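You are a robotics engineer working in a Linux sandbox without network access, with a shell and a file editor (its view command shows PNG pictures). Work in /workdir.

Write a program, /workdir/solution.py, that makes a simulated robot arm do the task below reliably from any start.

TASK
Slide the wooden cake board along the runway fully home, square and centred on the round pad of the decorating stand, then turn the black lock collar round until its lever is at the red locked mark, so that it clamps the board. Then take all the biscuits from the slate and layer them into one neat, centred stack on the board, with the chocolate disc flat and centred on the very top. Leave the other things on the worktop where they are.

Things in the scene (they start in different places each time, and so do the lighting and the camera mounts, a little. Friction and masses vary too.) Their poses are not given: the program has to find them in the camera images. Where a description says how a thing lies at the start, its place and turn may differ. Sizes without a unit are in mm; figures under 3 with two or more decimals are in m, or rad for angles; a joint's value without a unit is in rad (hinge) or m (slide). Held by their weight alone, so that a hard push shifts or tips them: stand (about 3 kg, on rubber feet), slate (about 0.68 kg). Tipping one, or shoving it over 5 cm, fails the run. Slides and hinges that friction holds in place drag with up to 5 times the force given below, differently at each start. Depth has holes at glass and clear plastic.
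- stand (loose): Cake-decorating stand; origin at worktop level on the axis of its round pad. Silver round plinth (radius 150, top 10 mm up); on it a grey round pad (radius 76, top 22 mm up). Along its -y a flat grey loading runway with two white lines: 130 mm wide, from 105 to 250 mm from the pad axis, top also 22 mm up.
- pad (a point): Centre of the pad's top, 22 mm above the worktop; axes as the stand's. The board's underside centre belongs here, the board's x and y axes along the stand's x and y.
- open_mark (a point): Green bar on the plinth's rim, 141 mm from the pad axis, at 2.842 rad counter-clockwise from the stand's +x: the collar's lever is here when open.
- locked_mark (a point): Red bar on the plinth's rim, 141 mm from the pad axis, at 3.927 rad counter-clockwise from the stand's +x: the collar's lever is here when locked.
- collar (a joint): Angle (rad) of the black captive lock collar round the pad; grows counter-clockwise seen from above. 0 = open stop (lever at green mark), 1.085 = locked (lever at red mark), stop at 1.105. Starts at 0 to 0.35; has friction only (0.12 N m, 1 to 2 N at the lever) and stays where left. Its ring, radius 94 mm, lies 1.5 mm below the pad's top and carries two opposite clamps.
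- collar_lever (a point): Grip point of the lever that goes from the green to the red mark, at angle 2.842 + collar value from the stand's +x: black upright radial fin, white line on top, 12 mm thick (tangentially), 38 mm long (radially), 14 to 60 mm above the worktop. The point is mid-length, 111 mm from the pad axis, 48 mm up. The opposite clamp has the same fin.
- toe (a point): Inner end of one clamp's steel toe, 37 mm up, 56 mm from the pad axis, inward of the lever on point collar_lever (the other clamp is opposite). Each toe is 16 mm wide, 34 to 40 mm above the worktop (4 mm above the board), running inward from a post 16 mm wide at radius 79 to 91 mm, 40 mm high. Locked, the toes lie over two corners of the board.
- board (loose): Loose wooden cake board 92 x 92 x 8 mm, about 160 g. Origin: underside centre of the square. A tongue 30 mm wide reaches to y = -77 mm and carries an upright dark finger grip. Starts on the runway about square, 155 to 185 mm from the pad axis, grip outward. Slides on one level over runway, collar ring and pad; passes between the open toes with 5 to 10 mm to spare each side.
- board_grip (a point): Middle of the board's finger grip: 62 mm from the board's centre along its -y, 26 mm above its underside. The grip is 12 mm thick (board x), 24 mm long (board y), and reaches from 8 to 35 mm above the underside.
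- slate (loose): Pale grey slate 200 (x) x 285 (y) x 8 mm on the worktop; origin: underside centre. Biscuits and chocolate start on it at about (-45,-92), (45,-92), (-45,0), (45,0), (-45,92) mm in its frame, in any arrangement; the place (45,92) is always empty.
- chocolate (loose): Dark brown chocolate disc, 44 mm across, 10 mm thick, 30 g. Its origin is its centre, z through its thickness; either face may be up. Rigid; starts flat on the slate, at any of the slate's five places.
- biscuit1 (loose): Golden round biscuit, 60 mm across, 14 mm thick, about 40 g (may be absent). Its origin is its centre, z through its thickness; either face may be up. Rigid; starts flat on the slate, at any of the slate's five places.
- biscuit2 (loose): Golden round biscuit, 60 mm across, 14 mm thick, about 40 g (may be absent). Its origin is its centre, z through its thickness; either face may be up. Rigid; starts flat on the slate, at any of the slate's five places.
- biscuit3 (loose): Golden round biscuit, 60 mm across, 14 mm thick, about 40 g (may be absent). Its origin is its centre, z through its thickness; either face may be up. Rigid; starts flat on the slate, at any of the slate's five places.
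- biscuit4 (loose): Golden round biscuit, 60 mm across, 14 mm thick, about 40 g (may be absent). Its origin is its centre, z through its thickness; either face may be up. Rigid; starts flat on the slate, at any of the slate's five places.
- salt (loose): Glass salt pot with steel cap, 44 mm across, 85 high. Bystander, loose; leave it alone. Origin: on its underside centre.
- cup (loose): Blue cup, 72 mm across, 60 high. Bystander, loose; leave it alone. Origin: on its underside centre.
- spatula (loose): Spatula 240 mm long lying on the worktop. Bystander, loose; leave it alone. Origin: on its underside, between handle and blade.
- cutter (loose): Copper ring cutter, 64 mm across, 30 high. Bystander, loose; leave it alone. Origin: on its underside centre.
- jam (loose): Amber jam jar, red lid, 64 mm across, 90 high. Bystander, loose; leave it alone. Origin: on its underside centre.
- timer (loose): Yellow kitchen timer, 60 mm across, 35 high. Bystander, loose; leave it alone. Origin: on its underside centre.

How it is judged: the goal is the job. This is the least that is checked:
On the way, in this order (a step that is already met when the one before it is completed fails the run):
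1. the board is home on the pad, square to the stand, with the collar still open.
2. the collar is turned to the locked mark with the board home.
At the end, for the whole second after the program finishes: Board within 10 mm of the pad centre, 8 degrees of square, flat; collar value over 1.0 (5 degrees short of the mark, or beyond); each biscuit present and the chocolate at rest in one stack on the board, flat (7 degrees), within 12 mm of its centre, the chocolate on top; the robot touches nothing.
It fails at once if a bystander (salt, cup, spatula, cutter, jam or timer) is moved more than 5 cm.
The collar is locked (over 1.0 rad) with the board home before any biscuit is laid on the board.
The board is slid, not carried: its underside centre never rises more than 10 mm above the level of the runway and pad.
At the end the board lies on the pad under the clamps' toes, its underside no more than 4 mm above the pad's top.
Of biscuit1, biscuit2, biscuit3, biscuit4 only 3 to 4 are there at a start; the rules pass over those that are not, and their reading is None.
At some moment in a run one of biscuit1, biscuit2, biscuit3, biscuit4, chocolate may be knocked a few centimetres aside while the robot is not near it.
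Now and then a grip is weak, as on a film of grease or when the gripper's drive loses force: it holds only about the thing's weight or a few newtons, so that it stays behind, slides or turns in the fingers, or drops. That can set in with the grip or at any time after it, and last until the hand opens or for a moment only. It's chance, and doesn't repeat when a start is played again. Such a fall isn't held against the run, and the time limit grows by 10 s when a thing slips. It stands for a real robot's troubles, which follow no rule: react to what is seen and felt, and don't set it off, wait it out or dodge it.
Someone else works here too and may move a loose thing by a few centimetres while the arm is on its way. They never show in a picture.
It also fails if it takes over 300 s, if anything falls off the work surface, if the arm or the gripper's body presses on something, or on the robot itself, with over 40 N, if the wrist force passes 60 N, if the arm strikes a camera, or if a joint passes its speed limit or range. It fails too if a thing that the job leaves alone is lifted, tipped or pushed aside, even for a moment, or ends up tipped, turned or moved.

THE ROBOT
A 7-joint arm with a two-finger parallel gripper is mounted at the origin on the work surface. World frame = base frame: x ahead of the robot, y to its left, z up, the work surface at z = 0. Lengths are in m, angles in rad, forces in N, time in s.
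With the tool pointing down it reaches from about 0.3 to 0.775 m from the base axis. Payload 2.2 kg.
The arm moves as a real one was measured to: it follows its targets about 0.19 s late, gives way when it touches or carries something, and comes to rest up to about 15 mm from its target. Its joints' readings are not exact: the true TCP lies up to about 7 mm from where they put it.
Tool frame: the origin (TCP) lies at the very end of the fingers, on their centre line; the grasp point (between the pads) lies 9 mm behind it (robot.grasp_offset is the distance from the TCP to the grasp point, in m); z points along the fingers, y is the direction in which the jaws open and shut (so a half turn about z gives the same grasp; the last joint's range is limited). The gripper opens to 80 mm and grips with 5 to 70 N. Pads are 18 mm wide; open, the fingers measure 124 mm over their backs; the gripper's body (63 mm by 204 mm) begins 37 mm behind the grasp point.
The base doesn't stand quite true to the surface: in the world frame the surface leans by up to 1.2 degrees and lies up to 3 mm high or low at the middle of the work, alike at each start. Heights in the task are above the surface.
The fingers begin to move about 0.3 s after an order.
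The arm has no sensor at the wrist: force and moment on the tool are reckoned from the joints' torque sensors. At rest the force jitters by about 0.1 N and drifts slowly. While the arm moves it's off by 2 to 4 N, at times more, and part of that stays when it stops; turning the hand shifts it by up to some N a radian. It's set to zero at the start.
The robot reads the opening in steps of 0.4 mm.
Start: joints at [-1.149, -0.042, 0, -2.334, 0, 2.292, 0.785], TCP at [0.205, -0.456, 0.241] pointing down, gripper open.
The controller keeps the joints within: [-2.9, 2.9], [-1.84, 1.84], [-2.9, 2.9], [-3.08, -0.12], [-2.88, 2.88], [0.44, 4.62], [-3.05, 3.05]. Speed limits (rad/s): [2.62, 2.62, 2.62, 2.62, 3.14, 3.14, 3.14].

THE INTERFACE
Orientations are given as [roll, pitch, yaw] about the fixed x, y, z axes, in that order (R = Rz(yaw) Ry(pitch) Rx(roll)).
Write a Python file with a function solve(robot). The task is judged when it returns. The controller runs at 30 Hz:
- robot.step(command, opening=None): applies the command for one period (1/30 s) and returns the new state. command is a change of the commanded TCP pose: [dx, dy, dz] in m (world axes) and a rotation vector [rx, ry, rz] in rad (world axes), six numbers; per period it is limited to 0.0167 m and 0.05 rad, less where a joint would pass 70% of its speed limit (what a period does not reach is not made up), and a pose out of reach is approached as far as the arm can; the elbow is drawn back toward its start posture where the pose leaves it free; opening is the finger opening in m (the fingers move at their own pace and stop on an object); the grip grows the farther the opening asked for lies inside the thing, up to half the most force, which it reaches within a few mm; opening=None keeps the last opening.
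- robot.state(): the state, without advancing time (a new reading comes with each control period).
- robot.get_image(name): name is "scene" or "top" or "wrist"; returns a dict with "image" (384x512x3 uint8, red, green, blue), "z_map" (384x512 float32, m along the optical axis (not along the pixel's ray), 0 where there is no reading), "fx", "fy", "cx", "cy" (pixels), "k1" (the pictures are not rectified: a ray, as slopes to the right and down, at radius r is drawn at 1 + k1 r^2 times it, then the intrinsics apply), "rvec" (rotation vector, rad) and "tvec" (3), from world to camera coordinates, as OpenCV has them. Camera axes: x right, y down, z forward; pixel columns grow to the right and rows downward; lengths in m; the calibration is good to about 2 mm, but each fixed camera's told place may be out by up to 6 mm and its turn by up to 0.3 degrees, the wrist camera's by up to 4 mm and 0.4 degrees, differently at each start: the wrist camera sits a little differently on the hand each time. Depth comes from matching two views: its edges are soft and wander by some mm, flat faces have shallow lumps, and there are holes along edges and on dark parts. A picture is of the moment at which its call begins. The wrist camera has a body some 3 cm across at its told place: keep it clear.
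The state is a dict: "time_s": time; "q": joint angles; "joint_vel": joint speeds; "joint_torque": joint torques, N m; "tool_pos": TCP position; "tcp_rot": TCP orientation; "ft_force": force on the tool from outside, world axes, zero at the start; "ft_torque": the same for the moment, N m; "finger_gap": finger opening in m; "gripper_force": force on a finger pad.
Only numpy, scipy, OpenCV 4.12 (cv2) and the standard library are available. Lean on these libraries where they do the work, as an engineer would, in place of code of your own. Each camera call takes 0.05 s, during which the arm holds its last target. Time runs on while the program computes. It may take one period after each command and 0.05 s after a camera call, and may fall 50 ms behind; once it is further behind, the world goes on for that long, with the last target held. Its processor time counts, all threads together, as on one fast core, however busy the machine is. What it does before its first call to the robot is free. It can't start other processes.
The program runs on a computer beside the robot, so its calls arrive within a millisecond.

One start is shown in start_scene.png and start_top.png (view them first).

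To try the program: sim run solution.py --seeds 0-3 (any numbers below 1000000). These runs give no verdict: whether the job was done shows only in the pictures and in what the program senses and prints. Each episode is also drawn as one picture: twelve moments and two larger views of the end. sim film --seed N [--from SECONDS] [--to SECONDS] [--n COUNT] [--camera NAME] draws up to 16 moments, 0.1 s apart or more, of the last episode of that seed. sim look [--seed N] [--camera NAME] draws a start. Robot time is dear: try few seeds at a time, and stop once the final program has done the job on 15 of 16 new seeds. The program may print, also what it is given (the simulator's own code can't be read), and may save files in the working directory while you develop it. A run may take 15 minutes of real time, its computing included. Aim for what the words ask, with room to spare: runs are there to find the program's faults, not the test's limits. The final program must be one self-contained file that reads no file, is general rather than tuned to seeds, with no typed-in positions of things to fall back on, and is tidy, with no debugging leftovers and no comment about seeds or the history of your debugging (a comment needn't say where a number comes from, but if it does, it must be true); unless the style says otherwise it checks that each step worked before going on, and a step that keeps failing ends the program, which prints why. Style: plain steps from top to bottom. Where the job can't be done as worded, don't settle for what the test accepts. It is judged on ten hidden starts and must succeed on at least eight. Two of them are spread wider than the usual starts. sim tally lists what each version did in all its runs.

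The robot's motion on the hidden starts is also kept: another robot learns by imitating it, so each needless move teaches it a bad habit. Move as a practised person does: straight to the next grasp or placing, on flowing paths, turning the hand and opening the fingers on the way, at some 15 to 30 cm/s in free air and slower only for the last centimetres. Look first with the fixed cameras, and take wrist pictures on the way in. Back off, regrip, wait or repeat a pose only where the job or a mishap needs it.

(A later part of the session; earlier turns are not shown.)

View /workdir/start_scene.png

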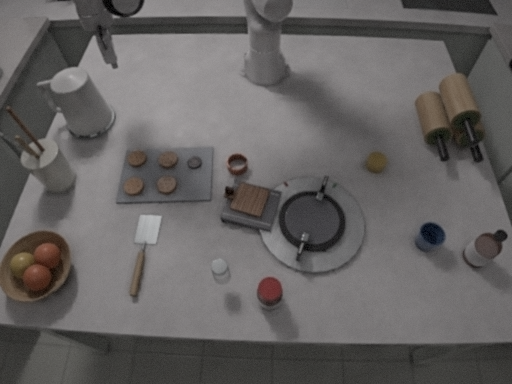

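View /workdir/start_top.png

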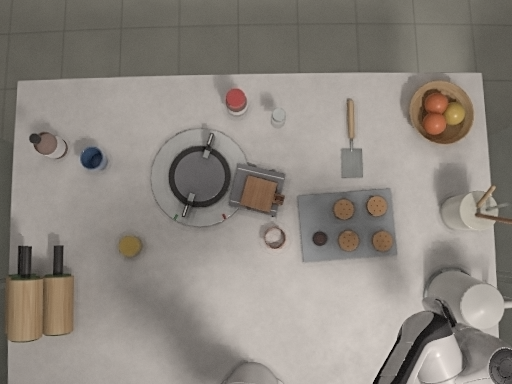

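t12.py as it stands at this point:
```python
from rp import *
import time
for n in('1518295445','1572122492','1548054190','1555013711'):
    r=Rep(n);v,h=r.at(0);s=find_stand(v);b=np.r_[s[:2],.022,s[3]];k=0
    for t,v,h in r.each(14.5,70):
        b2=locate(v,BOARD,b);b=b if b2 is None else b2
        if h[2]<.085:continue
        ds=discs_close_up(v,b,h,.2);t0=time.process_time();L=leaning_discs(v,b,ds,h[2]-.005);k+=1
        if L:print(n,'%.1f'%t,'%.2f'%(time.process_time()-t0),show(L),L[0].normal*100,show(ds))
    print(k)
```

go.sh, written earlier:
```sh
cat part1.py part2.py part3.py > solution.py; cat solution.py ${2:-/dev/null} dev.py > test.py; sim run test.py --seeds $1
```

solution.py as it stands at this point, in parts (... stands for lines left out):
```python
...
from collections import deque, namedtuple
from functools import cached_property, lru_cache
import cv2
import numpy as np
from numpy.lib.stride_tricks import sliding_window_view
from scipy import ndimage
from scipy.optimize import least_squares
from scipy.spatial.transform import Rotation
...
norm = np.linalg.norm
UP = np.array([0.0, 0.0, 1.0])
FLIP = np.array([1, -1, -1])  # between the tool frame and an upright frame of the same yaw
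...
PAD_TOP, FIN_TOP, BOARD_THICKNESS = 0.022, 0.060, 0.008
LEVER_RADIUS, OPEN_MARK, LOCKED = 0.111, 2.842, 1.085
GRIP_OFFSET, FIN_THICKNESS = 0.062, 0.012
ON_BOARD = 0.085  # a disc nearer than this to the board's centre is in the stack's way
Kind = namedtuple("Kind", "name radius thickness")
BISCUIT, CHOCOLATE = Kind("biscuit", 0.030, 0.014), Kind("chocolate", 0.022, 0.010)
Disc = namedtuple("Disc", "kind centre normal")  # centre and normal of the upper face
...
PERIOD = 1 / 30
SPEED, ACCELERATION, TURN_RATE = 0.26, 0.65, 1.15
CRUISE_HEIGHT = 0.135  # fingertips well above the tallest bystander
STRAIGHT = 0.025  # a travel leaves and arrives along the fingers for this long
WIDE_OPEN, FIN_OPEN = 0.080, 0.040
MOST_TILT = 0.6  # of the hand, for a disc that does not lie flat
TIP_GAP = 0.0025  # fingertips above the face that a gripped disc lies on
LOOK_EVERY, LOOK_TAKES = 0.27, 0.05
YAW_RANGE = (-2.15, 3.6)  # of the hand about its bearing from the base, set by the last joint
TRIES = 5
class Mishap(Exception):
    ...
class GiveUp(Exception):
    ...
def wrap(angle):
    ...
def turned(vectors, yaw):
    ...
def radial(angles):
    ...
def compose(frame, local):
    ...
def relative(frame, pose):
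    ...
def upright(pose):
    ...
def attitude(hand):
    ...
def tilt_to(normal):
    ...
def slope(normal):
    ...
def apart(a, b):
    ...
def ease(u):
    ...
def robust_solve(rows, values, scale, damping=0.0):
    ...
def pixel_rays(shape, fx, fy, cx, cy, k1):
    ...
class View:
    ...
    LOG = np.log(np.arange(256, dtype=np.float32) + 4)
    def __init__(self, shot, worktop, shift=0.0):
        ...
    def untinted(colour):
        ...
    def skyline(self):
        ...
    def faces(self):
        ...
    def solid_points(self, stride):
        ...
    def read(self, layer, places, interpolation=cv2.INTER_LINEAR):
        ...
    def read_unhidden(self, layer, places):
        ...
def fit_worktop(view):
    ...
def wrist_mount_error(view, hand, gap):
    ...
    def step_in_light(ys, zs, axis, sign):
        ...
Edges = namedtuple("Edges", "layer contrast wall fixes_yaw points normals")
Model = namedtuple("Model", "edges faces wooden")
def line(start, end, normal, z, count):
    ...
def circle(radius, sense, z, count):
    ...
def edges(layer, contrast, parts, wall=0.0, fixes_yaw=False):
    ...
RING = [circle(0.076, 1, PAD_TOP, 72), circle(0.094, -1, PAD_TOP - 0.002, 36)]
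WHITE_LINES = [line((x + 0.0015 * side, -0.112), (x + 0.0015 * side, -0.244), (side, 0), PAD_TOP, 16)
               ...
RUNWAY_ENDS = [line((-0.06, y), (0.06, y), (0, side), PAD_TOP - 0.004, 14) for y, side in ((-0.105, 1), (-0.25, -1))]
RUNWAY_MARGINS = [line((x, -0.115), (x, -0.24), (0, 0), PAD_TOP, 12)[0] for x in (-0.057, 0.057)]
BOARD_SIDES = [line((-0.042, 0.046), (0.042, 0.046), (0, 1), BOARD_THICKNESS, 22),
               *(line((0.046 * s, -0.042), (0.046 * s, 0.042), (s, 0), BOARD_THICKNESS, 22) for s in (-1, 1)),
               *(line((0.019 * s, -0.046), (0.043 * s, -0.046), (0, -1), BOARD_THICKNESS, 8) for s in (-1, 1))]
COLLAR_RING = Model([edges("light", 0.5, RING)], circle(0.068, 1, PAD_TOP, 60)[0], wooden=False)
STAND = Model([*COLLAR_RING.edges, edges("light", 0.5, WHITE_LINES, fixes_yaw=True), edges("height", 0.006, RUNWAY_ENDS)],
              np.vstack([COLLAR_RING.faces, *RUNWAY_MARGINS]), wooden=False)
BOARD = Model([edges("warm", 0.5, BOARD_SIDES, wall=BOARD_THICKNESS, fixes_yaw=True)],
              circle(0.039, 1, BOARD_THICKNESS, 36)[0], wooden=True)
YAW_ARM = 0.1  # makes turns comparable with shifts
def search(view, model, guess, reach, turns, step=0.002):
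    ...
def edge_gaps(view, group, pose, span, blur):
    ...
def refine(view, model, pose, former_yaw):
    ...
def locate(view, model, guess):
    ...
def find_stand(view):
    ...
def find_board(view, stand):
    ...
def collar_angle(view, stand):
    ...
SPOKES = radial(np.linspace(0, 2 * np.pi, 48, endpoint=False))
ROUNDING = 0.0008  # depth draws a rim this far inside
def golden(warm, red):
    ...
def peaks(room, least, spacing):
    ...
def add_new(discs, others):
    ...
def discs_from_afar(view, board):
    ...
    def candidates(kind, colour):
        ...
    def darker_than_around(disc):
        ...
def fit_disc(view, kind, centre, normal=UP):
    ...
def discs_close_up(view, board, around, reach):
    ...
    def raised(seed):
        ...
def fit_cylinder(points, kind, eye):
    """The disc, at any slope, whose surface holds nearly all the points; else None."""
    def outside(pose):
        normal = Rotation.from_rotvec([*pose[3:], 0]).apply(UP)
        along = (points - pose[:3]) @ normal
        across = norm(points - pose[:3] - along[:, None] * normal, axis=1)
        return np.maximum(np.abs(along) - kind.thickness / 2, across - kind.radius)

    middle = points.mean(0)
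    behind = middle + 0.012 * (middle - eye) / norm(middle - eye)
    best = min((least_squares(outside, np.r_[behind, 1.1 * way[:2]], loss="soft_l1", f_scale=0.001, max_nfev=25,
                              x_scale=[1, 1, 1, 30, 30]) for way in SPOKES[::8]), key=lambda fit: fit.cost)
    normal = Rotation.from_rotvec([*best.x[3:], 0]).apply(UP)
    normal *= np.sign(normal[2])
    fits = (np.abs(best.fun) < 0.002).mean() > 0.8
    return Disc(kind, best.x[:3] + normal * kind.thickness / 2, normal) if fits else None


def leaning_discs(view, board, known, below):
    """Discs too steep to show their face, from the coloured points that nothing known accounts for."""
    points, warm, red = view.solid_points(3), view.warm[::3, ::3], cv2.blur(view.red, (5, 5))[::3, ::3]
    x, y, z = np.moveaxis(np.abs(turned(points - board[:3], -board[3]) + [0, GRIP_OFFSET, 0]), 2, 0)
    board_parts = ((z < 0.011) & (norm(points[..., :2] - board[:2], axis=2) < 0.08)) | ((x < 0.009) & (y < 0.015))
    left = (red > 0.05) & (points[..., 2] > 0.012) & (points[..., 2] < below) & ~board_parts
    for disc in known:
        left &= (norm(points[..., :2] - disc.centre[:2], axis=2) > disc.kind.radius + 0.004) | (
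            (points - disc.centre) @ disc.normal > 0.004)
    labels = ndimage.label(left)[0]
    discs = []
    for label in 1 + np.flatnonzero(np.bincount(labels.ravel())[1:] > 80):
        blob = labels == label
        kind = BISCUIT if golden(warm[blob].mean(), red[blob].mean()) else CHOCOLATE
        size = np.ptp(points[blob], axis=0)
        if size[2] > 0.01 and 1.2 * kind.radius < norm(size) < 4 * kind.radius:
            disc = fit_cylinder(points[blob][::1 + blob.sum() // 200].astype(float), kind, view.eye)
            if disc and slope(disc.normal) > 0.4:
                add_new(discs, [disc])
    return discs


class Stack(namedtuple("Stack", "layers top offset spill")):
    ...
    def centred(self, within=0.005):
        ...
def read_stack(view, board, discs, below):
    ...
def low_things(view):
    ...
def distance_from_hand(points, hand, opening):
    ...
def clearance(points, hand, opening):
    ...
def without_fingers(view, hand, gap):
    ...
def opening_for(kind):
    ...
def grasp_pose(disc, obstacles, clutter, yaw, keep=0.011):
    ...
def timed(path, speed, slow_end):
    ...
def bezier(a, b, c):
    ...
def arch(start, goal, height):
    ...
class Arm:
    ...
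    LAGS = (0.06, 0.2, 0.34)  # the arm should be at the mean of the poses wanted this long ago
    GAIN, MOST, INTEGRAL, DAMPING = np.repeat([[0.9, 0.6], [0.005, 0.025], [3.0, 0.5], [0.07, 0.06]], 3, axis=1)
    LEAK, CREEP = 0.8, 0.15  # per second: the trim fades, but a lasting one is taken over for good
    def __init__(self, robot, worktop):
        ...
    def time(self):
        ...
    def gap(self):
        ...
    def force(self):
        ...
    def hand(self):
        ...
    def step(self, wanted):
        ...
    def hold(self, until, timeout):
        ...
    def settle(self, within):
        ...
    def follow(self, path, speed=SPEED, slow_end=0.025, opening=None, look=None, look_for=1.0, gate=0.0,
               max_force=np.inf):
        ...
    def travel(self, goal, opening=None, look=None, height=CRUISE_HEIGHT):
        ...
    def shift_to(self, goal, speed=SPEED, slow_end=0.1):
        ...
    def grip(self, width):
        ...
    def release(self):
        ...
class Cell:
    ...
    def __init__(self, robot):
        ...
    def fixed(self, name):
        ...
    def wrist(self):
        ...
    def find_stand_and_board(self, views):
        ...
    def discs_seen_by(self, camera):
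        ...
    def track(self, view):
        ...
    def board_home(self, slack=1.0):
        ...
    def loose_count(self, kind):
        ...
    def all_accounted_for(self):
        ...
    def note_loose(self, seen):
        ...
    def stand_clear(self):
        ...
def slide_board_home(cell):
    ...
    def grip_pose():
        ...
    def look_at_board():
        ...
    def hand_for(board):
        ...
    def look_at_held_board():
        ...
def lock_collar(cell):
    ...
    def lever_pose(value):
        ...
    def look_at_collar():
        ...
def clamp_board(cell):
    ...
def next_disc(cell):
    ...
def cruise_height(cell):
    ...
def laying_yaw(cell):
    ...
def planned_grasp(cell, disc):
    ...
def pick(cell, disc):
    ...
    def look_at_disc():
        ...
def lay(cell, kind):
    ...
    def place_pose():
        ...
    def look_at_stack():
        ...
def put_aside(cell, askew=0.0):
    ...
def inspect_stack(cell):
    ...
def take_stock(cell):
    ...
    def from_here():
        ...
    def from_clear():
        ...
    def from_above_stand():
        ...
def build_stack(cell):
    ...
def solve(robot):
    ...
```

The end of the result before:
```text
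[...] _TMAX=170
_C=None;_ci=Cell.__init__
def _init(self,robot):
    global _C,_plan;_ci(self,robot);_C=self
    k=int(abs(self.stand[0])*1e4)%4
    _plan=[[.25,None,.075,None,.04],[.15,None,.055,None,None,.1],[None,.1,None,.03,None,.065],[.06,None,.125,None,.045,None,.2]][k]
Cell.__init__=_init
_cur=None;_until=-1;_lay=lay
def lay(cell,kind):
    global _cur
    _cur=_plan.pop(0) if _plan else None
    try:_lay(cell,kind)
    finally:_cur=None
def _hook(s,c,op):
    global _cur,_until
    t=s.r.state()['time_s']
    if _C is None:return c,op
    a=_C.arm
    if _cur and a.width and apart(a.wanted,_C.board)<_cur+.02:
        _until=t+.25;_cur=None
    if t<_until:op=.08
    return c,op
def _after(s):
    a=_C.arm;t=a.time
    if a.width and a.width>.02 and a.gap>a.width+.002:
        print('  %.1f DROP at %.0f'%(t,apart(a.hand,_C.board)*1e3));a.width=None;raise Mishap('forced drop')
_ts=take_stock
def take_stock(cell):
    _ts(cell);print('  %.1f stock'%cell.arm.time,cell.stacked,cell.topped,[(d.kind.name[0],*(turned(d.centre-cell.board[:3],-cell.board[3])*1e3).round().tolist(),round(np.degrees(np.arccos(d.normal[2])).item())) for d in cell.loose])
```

```bash
cd /workdir; cat > e.py <<'E'
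s=open('part1.py').read()
def rep(a,b):
    global s
    assert s.count(a)==1,a
    s=s.replace(a,b)
rep('''    fits = (np.abs(best.fun) < 0.002).mean() > 0.8
''','''    lowest = best.x[2] - kind.radius * norm(normal[:2]) - kind.thickness / 2 * normal[2]
    fits = (np.abs(best.fun) < 0.002).mean() > 0.8 and lowest > -0.004
''')
rep('''        kind = BISCUIT if golden(warm[blob].mean(), red[blob].mean()) else CHOCOLATE
        size = np.ptp(points[blob], axis=0)
        if size[2] > 0.01 and 1.2 * kind.radius < norm(size) < 4 * kind.radius:
''','''        warmth, size = warm[blob].mean(), np.ptp(points[blob], axis=0)
        kind = BISCUIT if golden(warmth, red[blob].mean()) else CHOCOLATE if warmth < 0.33 else None
        if kind and size[2] > 0.01 and 1.2 * kind.radius < norm(size) < 4 * kind.radius:
''')
open('part1.py','w').write(s)
E
python3 e.py; cat part1.py part2.py part3.py > solution.py; OPENBLAS_NUM_THREADS=1 python3 t12.py; sed -n 125,140p part3.py
```

```bash
cd /workdir; bash go.sh 8,9 verbose.py
```

```text
1518295445 52.0 0.03 [('b', 574.4, 61.6, 50.4, 45.4)] [-45.7 -54.6  70.2] [('b', 619.5, 138.7, 60.1, 1.0)]
1518295445 52.2 0.03 [('b', 575.8, 62.7, 47.8, 54.0)] [-54.9 -59.5  58.7] [('b', 619.5, 138.2, 60.1, 1.3)]
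1518295445 52.5 0.04 [('b', 574.9, 61.4, 50.6, 45.6)] [-44.1 -56.2  70. ] [('b', 619.3, 138.3, 60.1, 1.0)]
1518295445 52.8 0.04 [('b', 574.0, 62.7, 50.1, 49.4)] [-52.  -55.4  65. ] [('b', 619.0, 139.7, 60.2, 1.4)]
1518295445 54.7 0.04 [('b', 575.5, 62.1, 49.3, 48.3)] [-46.6 -58.4  66.5] [('b', 619.5, 138.9, 60.3, 1.2)]
1518295445 54.8 0.03 [('b', 575.5, 62.2, 49.7, 48.9)] [-49.  -57.2  65.7] [('b', 619.8, 138.6, 60.4, 1.1)]
1518295445 55.1 0.04 [('b', 576.1, 63.0, 48.0, 53.5)] [-54.3 -59.3  59.5] [('b', 619.6, 138.7, 60.4, 1.1)]
1518295445 55.4 0.04 [('b', 574.5, 63.3, 48.9, 53.3)] [-52.7 -60.4  59.8] [('b', 619.3, 140.0, 60.2, 1.0)]
1518295445 57.3 0.04 [('b', 575.2, 63.0, 48.4, 54.6)] [-59.8 -55.5  57.9] [('b', 619.7, 138.8, 60.2, 1.2)]
1518295445 57.4 0.04 [('b', 575.4, 62.1, 49.7, 49.0)] [-48.9 -57.5  65.6] [('b', 619.6, 138.7, 60.4, 1.2)]
1518295445 57.7 0.03 [('b', 574.9, 63.1, 48.7, 53.9)] [-59.1 -55.1  58.9] [('b', 619.5, 138.9, 60.3, 1.2)]
1518295445 58.0 0.04 [('b', 574.9, 63.1, 48.7, 52.6)] [-50.9 -61.   60.7] [('b', 619.1, 139.7, 60.3, 1.0)]
1518295445 59.9 0.03 [('b', 575.5, 62.9, 48.8, 51.2)] [-51.3 -58.6  62.7] [('b', 619.5, 138.9, 60.3, 1.5)]
1518295445 60.0 0.04 [('b', 575.4, 61.7, 49.8, 48.3)] [-47.5 -57.7  66.5] [('b', 619.6, 139.0, 60.4, 1.2)]
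1518295445 60.3 0.03 [('b', 574.9, 62.3, 50.1, 46.3)] [-48.9 -53.2  69.1] [('b', 619.7, 138.7, 60.3, 1.0)]
1518295445 60.6 0.04 [('b', 574.8, 63.4, 48.6, 53.2)] [-52.7 -60.3  59.9] [('b', 619.3, 139.9, 60.3, 0.9)]
1518295445 62.5 0.03 [('b', 576.0, 64.4, 46.3, 62.4)] [-66.8 -58.2  46.4] [('b', 619.5, 138.9, 60.3, 1.5)]
1518295445 62.6 0.03 [('b', 575.6, 62.9, 47.8, 57.9)] [-56.2 -63.3  53.2] [('b', 619.6, 138.8, 60.4, 1.2)]
1518295445 62.9 0.04 [('b', 575.7, 62.9, 48.7, 51.0)] [-53.2 -56.6  63. ] [('b', 619.6, 139.0, 60.4, 1.2)]
1518295445 63.2 0.04 [('b', 574.7, 63.4, 48.9, 52.1)] [-51.1 -60.2  61.4] [('b', 619.3, 139.9, 60.3, 1.3)]
1518295445 65.1 0.03 [('b', 575.6, 62.6, 49.2, 49.2)] [-48.4 -58.3  65.3] [('b', 619.5, 138.7, 60.3, 1.2)]
1518295445 65.3 0.04 [('b', 575.3, 62.5, 49.6, 48.1)] [-49.9 -55.2  66.8] [('b', 619.6, 138.9, 60.5, 1.0)]
1518295445 65.5 0.03 [('b', 575.2, 62.2, 49.2, 50.8)] [-46.9 -61.7  63.2] [('b', 619.6, 138.9, 60.4, 1.0)]
1518295445 65.8 0.04 [('b', 574.5, 63.2, 49.0, 52.5)] [-55.7 -56.5  60.9] [('b', 619.2, 140.0, 60.3, 0.9)]
49
39
48
40
        cell.board = compose(hand, relative(held, np.zeros(4)))
        _, board_seen = cell.track(view)
        if not board_seen:
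            return None
        held[:] = relative(cell.board, hand)
        if abs(held[3] - np.pi / 2) > 0.15:
            raise Mishap("the board turned in the fingers")
        return hand_for(np.zeros(4))

    # Come onto the centre line and square before the front edge reaches the toes; a big turn leads the slide.
    u, lead = np.linspace(0, 1, 80), 1 + abs(start[3]) / 2
    left = 1 - ease(u / (1 + 0.08 / start[1] if start[1] < -0.11 else 1) ** (1 / lead))
    boards = np.c_[start[0] * left, start[1] * (1 - u ** lead), 0 * u, start[3] * left]
    path = np.array([hand_for(board) for board in boards])
    path += (arm.wanted - path[0]) * left[:, None]
    arm.follow(path, speed=0.11, slow_end=0.015, look=look_at_held_board, look_for=1.6, max_force=14 + 5 * abs(start[3]))
```

```text
seed 8: ran (53.82 s, 0.27 s of it while the program computed)
  peaks (forces smoothed over 0.04 s; joint_speed as a share of its limit): {'wrist_N': 10.66, 'joint_speed': 0.5}; upsets: ['biscuit4 knocked at 18.4 s']
  printed:
      14.3 board [ 0.5 -0.6 22.2 11.7] collar 1.074
      20.9 L 1 b [ 0.5 -0.7 22.3] True False
      28.0 L 2 b [ 0.6 -0.9 36.5] True False
      35.3 L 3 b [ 0.7 -1.1 50.6] True False
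      43.4 L 4 b [ 0.8 -0.6 64.5] True False
      51.6 L 5 c [ 0.8 -1.1 75. ] True False
      52.4 L 5 c [ 1.3 -1.8 74.3] True False
    Done: board clamped, 4 biscuits stacked, chocolate on top.
    data/run_1948919375.pkl t=52.4
seed 9: ran (54.2 s, 0.23 s of it while the program computed)
  peaks (forces smoothed over 0.04 s; joint_speed as a share of its limit): {'wrist_N': 10.13, 'joint_speed': 0.45}; upsets: ['chocolate knocked at 43.2 s']
  printed:
      13.6 board [-0.2 -0.5 22.1  6.5] collar 1.065
      20.6 L 1 b [ 0.3 -0.9 21.4] True False
      28.1 L 2 b [-0.1 -1.3 35.3] True False
      36.1 L 3 b [ 0.3 -1.1 49.3] True False
      44.2 L 4 b [-0.3 -1.4 63.6] True False
      52.0 L 5 c [ 0.5 -1.2 73.4] True False
      52.8 L 5 c [ 1.3 -1.1 73.5] True False
    Done: board clamped, 4 biscuits stacked, chocolate on top.
    data/run_1951441573.pkl t=52.8
seed 8 drawn, picture: /workdir/pics/film_68_8.png
seed 9 drawn, picture: /workdir/pics/film_68_9.png
2 run
```

View /workdir/pics/film_68_8.png

```bash
cd /workdir; bash go.sh 4,5,6,7 drop.py
```

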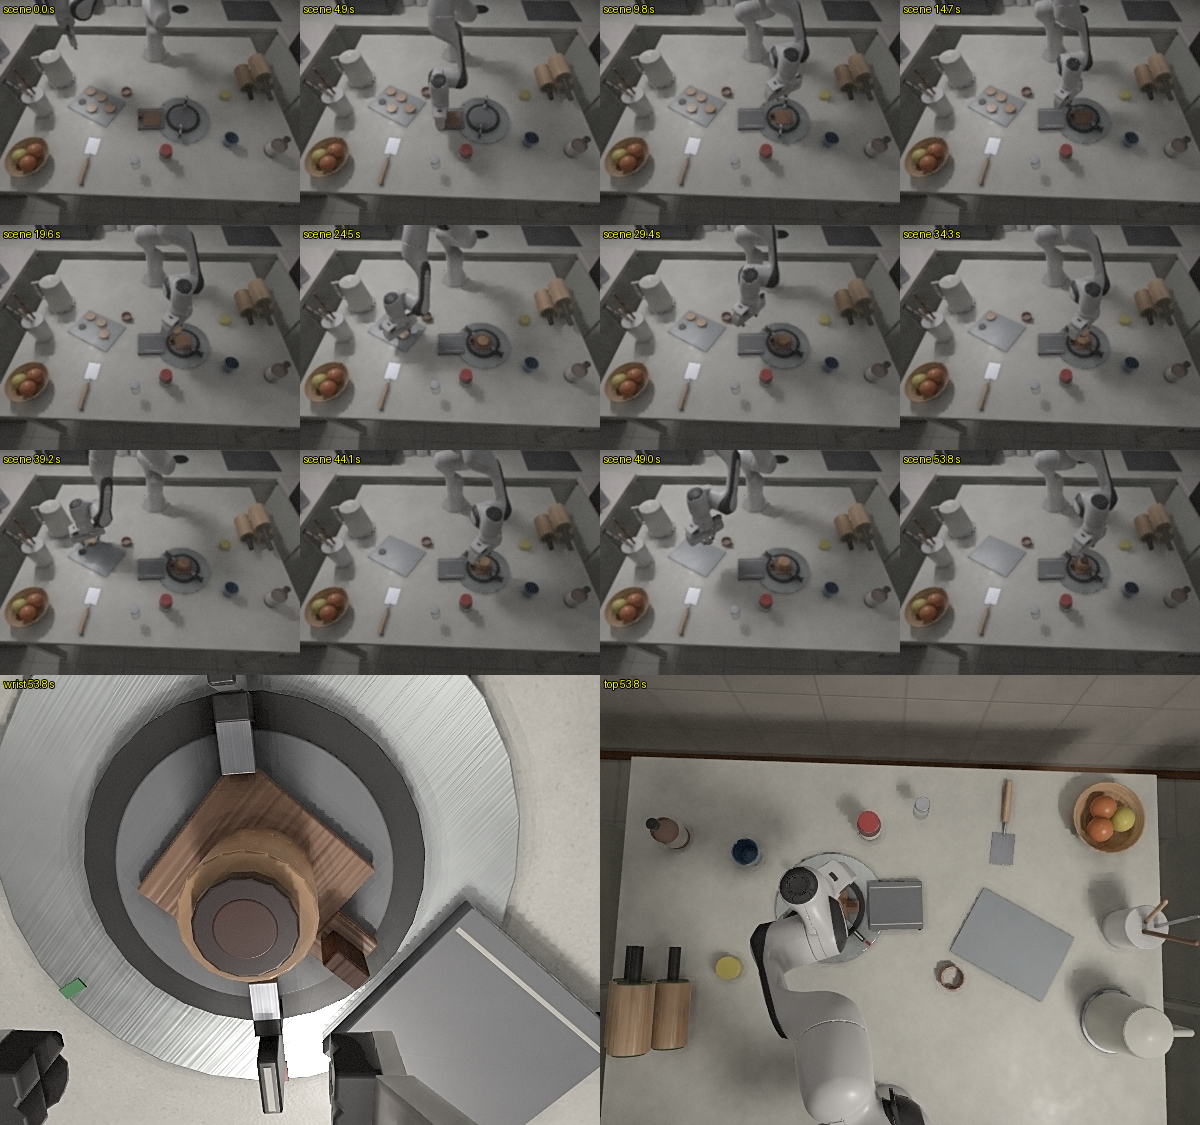

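```text
seed 4: ran (100.62 s, 0.31 s of it while the program computed)
  peaks (forces smoothed over 0.04 s; joint_speed as a share of its limit): {'wrist_N': 28.19, 'joint_speed': 0.65}
  printed:
      13.1 board [ 1.3 -0.4 22.  12.8] collar 1.083
      19.6 L 1 b [ 0.1 -1.  22.1] True False
      25.5 DROP at 47
    25.5 s: stacking: forced drop
      26.2 stock 1 False [('b', -38.0, -78.0, 29.0, 43), ('b', -127.0, -503.0, -12.0, 0), ('b', -31.0, -587.0, -11.0, 0), ('c', -121.0, -598.0, -12.0, 0)]
      26.2 board [ 1.3 -1.1 21.8 17.7] collar 1.083
    28.8 s: stacking: the hand is stopped short
      31.1 stock 1 False [('b', -36.0, -85.0, 23.0, 28), ('b', -138.0, -505.0, -12.0, 0), ('b', -44.0, -590.0, -12.0, 0), ('c', -135.0, -600.0, -15.0, 0)]
      31.1 board [ 2.2  3.6 21.9 38.8] collar 1.083
    33.3 s: stacking: the hand is stopped short
      35.2 stock 1 False [('b', -36.0, -85.0, 23.0, 28), ('b', -139.0, -505.0, -11.0, 0), ('b', -45.0, -590.0, -9.0, 0), ('c', -135.0, -600.0, -14.0, 0)]
      35.2 board [ 2.2  3.8 21.7 39.5] collar 1.083
    38.1 s: stacking: the hand is stopped short
      40.0 stock 1 False [('b', -37.0, -84.0, 23.0, 28), ('b', -137.0, -506.0, -14.0, 0), ('b', -42.0, -591.0, -13.0, 0), ('c', -133.0, -601.0, -16.0, 0)]
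      40.0 board [ 2.1  3.9 21.9 40.7] collar 1.083
    43.7 s: stacking: the board is no longer home
      48.6 stock 1 False [('b', -13.0, -212.0, 1.0, 0), ('b', -124.0, -522.0, -10.0, 0), ('b', -27.0, -606.0, -13.0, 0), ('c', -117.0, -618.0, -14.0, 0)]
    53.4 s: clamping the board: the board does not come home
      57.9 board [  3.1  -0.2  22.  -40.9] collar 1.071
    60.9 s: stacking: it slipped out of the fingers
      61.2 stock 1 False [('b', 14.0, -199.0, 14.0, 1), ('b', -99.0, -513.0, -11.0, 0), ('b', 1.0, -592.0, -11.0, 0), ('c', -88.0, -609.0, -14.0, 0)]
      61.2 board [  3.1  -0.2  22.  -40.9] collar 1.071
      65.3 L 2 b [-0.2 -0.4 36.1] True False
      71.6 DROP at 42
    71.6 s: stacking: forced drop
      72.3 stock 2 False [('b', -26.0, -43.0, 47.0, 48), ('b', -0.0, -589.0, -12.0, 0), ('c', -90.0, -605.0, -13.0, 0)]
      72.3 board [  3.    0.   22.  -39.5] collar 1.071
      81.9 L 3 b [ 0.3 -0.2 49.8] True False
      90.0 L 4 b [ 0.  -1.  63.6] True False
      98.3 L 5 c [ 0.1 -1.6 74.3] True False
      99.1 L 5 c [-0.  -2.3 74.4] True False
    Done: board clamped, 4 biscuits stacked, chocolate on top.
    data/run_2071352884.pkl t=99.1
seed 5: ran (73.38 s, 0.38 s of it while the program computed)
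  peaks (forces smoothed over 0.04 s; joint_speed as a share of its limit): {'wrist_N': 27.25, 'joint_speed': 0.69}; upsets: ['chocolate knocked at 61.9 s']
  printed:
      12.6 board [ 0.9  0.  21.6 -0.6] collar 1.086
      17.1 DROP at 127
    17.1 s: stacking: forced drop
      18.7 stock 0 False [('b', -9.0, -106.0, 19.0, 8), ('b', 31.0, -404.0, -5.0, 0), ('b', 37.0, -506.0, -3.0, 0), ('b', -55.0, -418.0, -3.0, 0), ('c', -53.0, -521.0, -8.0, 0)]
      18.7 board [  1.9   0.3  22.1 -10.9] collar 1.086
      23.3 L 1 b [ 0.5 -0.4 22.2] True False
      29.0 DROP at 22
    29.0 s: stacking: forced drop
      29.7 stock 1 False [('b', -16.0, -7.0, 36.0, 1), ('b', 39.0, -510.0, -6.0, 0), ('b', -54.0, -419.0, -4.0, 0), ('c', -52.0, -520.0, -8.0, 0)]
      29.7 board [ 1.2  0.5 22.1 -3.5] collar 1.086
      33.7 L 2 b [ 0.1 -0.2 35.6] True False
      40.6 L 3 b [ 0.1 -0.8 49.8] True False
      46.8 DROP at 69
    46.8 s: stacking: forced drop
      47.5 stock 3 False [('b', -18.0, -90.0, 29.0, 51), ('c', -55.0, -520.0, -11.0, 0)]
      47.5 board [ 0.5  0.5 22.1  4.5] collar 1.086
    48.9 s: stacking: something is in the way
      50.8 L 3 b [ 0.1 -1.  50.2] True False
      50.8 stock 3 False [('b', -18.0, -93.0, 29.0, 53), ('c', -51.0, -524.0, -8.0, 0)]
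      50.8 board [ 1.4  0.4 21.7 -7.3] collar 1.086
      60.6 L 4 b [ 0.1  0.5 63.9] True False
    64.1 s: stacking: it is not in sight
      64.8 stock 4 False [('c', -21.0, -562.0, -3.0, 1)]
      64.8 board [ 1.6  0.4 22.2 -8.9] collar 1.086
      71.1 L 5 c [ 0.4 -1.3 73.7] True False
      71.9 L 5 c [ 0.1 -2.1 74. ] True False
    Done: board clamped, 4 biscuits stacked, chocolate on top.
    data/run_2042147496.pkl t=71.9
seed 6: ran (71.27 s, 0.28 s of it while the program computed)
  peaks (forces smoothed over 0.04 s; joint_speed as a share of its limit): {'wrist_N': 11.0, 'joint_speed': 0.6}; upsets: ['biscuit2 knocked at 22.7 s']
  printed:
      12.5 board [-0.5 -1.2 21.8 11.9] collar 1.080
    16.0 s: stacking: it slipped out of the fingers
      16.5 stock 0 False [('b', -73.0, -391.0, -2.0, 0), ('b', -67.0, -527.0, -7.0, 0), ('c', -164.0, -547.0, -8.0, 0), ('b', -139.0, -456.0, -9.0, 0)]
      16.5 board [-0.5 -1.2 21.8 11.9] collar 1.080
      21.3 L 1 b [ 0.2 -0.8 21.9] True False
      27.4 DROP at 27
    27.4 s: stacking: forced drop
      28.2 stock 0 False [('b', 2.0, 71.0, 16.0, 11), ('b', -6.0, -7.0, 21.0, 1), ('b', -62.0, -524.0, -5.0, 0), ('c', -155.0, -547.0, -9.0, 0)]
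      28.2 board [ 0.5 -0.  22.8 -3.6] collar 1.080
      32.2 L 1 b [-0.  -0.1 21.9] True False
    37.2 s: stacking: it is not in sight
      42.0 stock 1 False [('b', -8.0, -190.0, 6.0, 0), ('b', -66.0, -524.0, -8.0, 0), ('c', -163.0, -544.0, -7.0, 0)]
      42.0 board [ 0.1 -0.4 22.1  6.6] collar 1.080
      45.6 DROP at 64
    45.6 s: stacking: forced drop
      48.1 stock 1 False [('b', -66.0, -524.0, -6.0, 0), ('c', -159.0, -545.0, -7.0, 0), ('b', -104.0, 36.0, 4.0, 0)]
      48.1 board [ 0.1 -0.9 21.3  4.9] collar 1.080
      53.4 L 2 b [-0.4  0.4 35.7] True False
      61.0 L 3 b [-0.  -1.4 49.9] True False
      69.0 L 4 c [ 0.1 -1.4 59.9] True False
    Done: board clamped, 3 biscuits stacked, chocolate on top.
    data/run_2046177016.pkl t=69.8
seed 7: ran (95.94 s, 0.29 s of it while the program computed)
  peaks (forces smoothed over 0.04 s; joint_speed as a share of its limit): {'wrist_N': 10.0, 'joint_speed': 0.49}; upsets: ['biscuit3 knocked at 37.4 s']
  printed:
      13.4 board [ 0.2 -2.1 22.2 15.1] collar 1.074
      18.6 DROP at 30
    18.6 s: stacking: forced drop
      19.4 stock 0 False [('b', -8.0, -6.0, 22.0, 1), ('b', 58.0, -418.0, -4.0, 0), ('b', 97.0, -511.0, -2.0, 0), ('b', -16.0, -489.0, -5.0, 0), ('c', 29.0, -555.0, -8.0, 0)]
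      19.4 board [ 0.1 -1.3 22.4  4.7] collar 1.074
      23.5 L 1 b [-0.2  0.1 22.3] True False
      29.0 DROP at 90
    29.0 s: stacking: forced drop
      30.6 stock 1 False [('b', 101.0, -134.0, 1.0, 11), ('b', -18.0, -489.0, -5.0, 0), ('b', 96.0, -511.0, -5.0, 0), ('c', 28.0, -556.0, -9.0, 0)]
      30.6 board [ 0.  -1.  21.6  6.1] collar 1.074
      36.0 L 2 b [-0.5 -1.  36.4] True False
    42.1 s: stacking: the stack has been upset
      42.2 DROP at 23
    42.2 s: stacking: forced drop
      42.9 stock 2 False [('b', -8.0, -9.0, 50.0, 1), ('b', 96.0, -511.0, -1.0, 0), ('c', 29.0, -556.0, -8.0, 0)]
      42.9 board [ 0.1 -0.9 22.3 10. ] collar 1.074
    46.2 s: stacking: it is not in sight
      51.1 stock 1 False [('b', -13.0, -7.0, 36.0, 1), ('b', -9.0, -193.0, 13.0, 0), ('b', 95.0, -510.0, -2.0, 0), ('c', 27.0, -555.0, -6.0, 0)]
      51.1 board [ 0.  -1.  22.1 13.4] collar 1.074
      53.1 DROP at 12
    53.1 s: stacking: forced drop
      53.9 stock 1 False [('b', -9.0, -6.0, 36.0, 1), ('b', -9.0, -193.0, 12.0, 0), ('b', 95.0, -511.0, -3.0, 0), ('c', 27.0, -556.0, -6.0, 0)]
      53.9 board [-0.2 -1.1 21.9 13.6] collar 1.074
    56.5 s: stacking: the stack has been upset
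      62.2 L 1 b [-12.2  -7.5  21.6] False False
      62.3 stock 0 False [('b', -13.0, -7.0, 22.0, 1), ('b', -9.0, -192.0, 11.0, 0), ('b', -34.0, -390.0, -6.0, 0), ('b', 97.0, -511.0, -4.0, 0), ('c', 28.0, -555.0, -8.0, 0)]
      62.3 board [ 0.1 -0.8 22.6 11.5] collar 1.074
      66.4 L 1 b [-0.4 -0.  22.3] True False
      71.7 L 2 b [-0.1  0.1 36.5] True False
      78.2 L 3 b [ 0.6 -0.6 50.8] True False
      85.8 L 4 b [ 0.4 -0.8 64.5] True False
      93.7 L 5 c [ 1.  -0.9 74.6] True False
      94.5 L 5 c [ 1.4 -1.4 74.7] True False
    Done: board clamped, 4 biscuits stacked, chocolate on top.
    data/run_2065072407.pkl t=94.5
seed 4 drawn, picture: /workdir/pics/film_72_4.png
seed 5 drawn, picture: /workdir/pics/film_72_5.png
seed 6 drawn, picture: /workdir/pics/film_72_6.png
seed 7 drawn, picture: /workdir/pics/film_72_7.png
4 run
```

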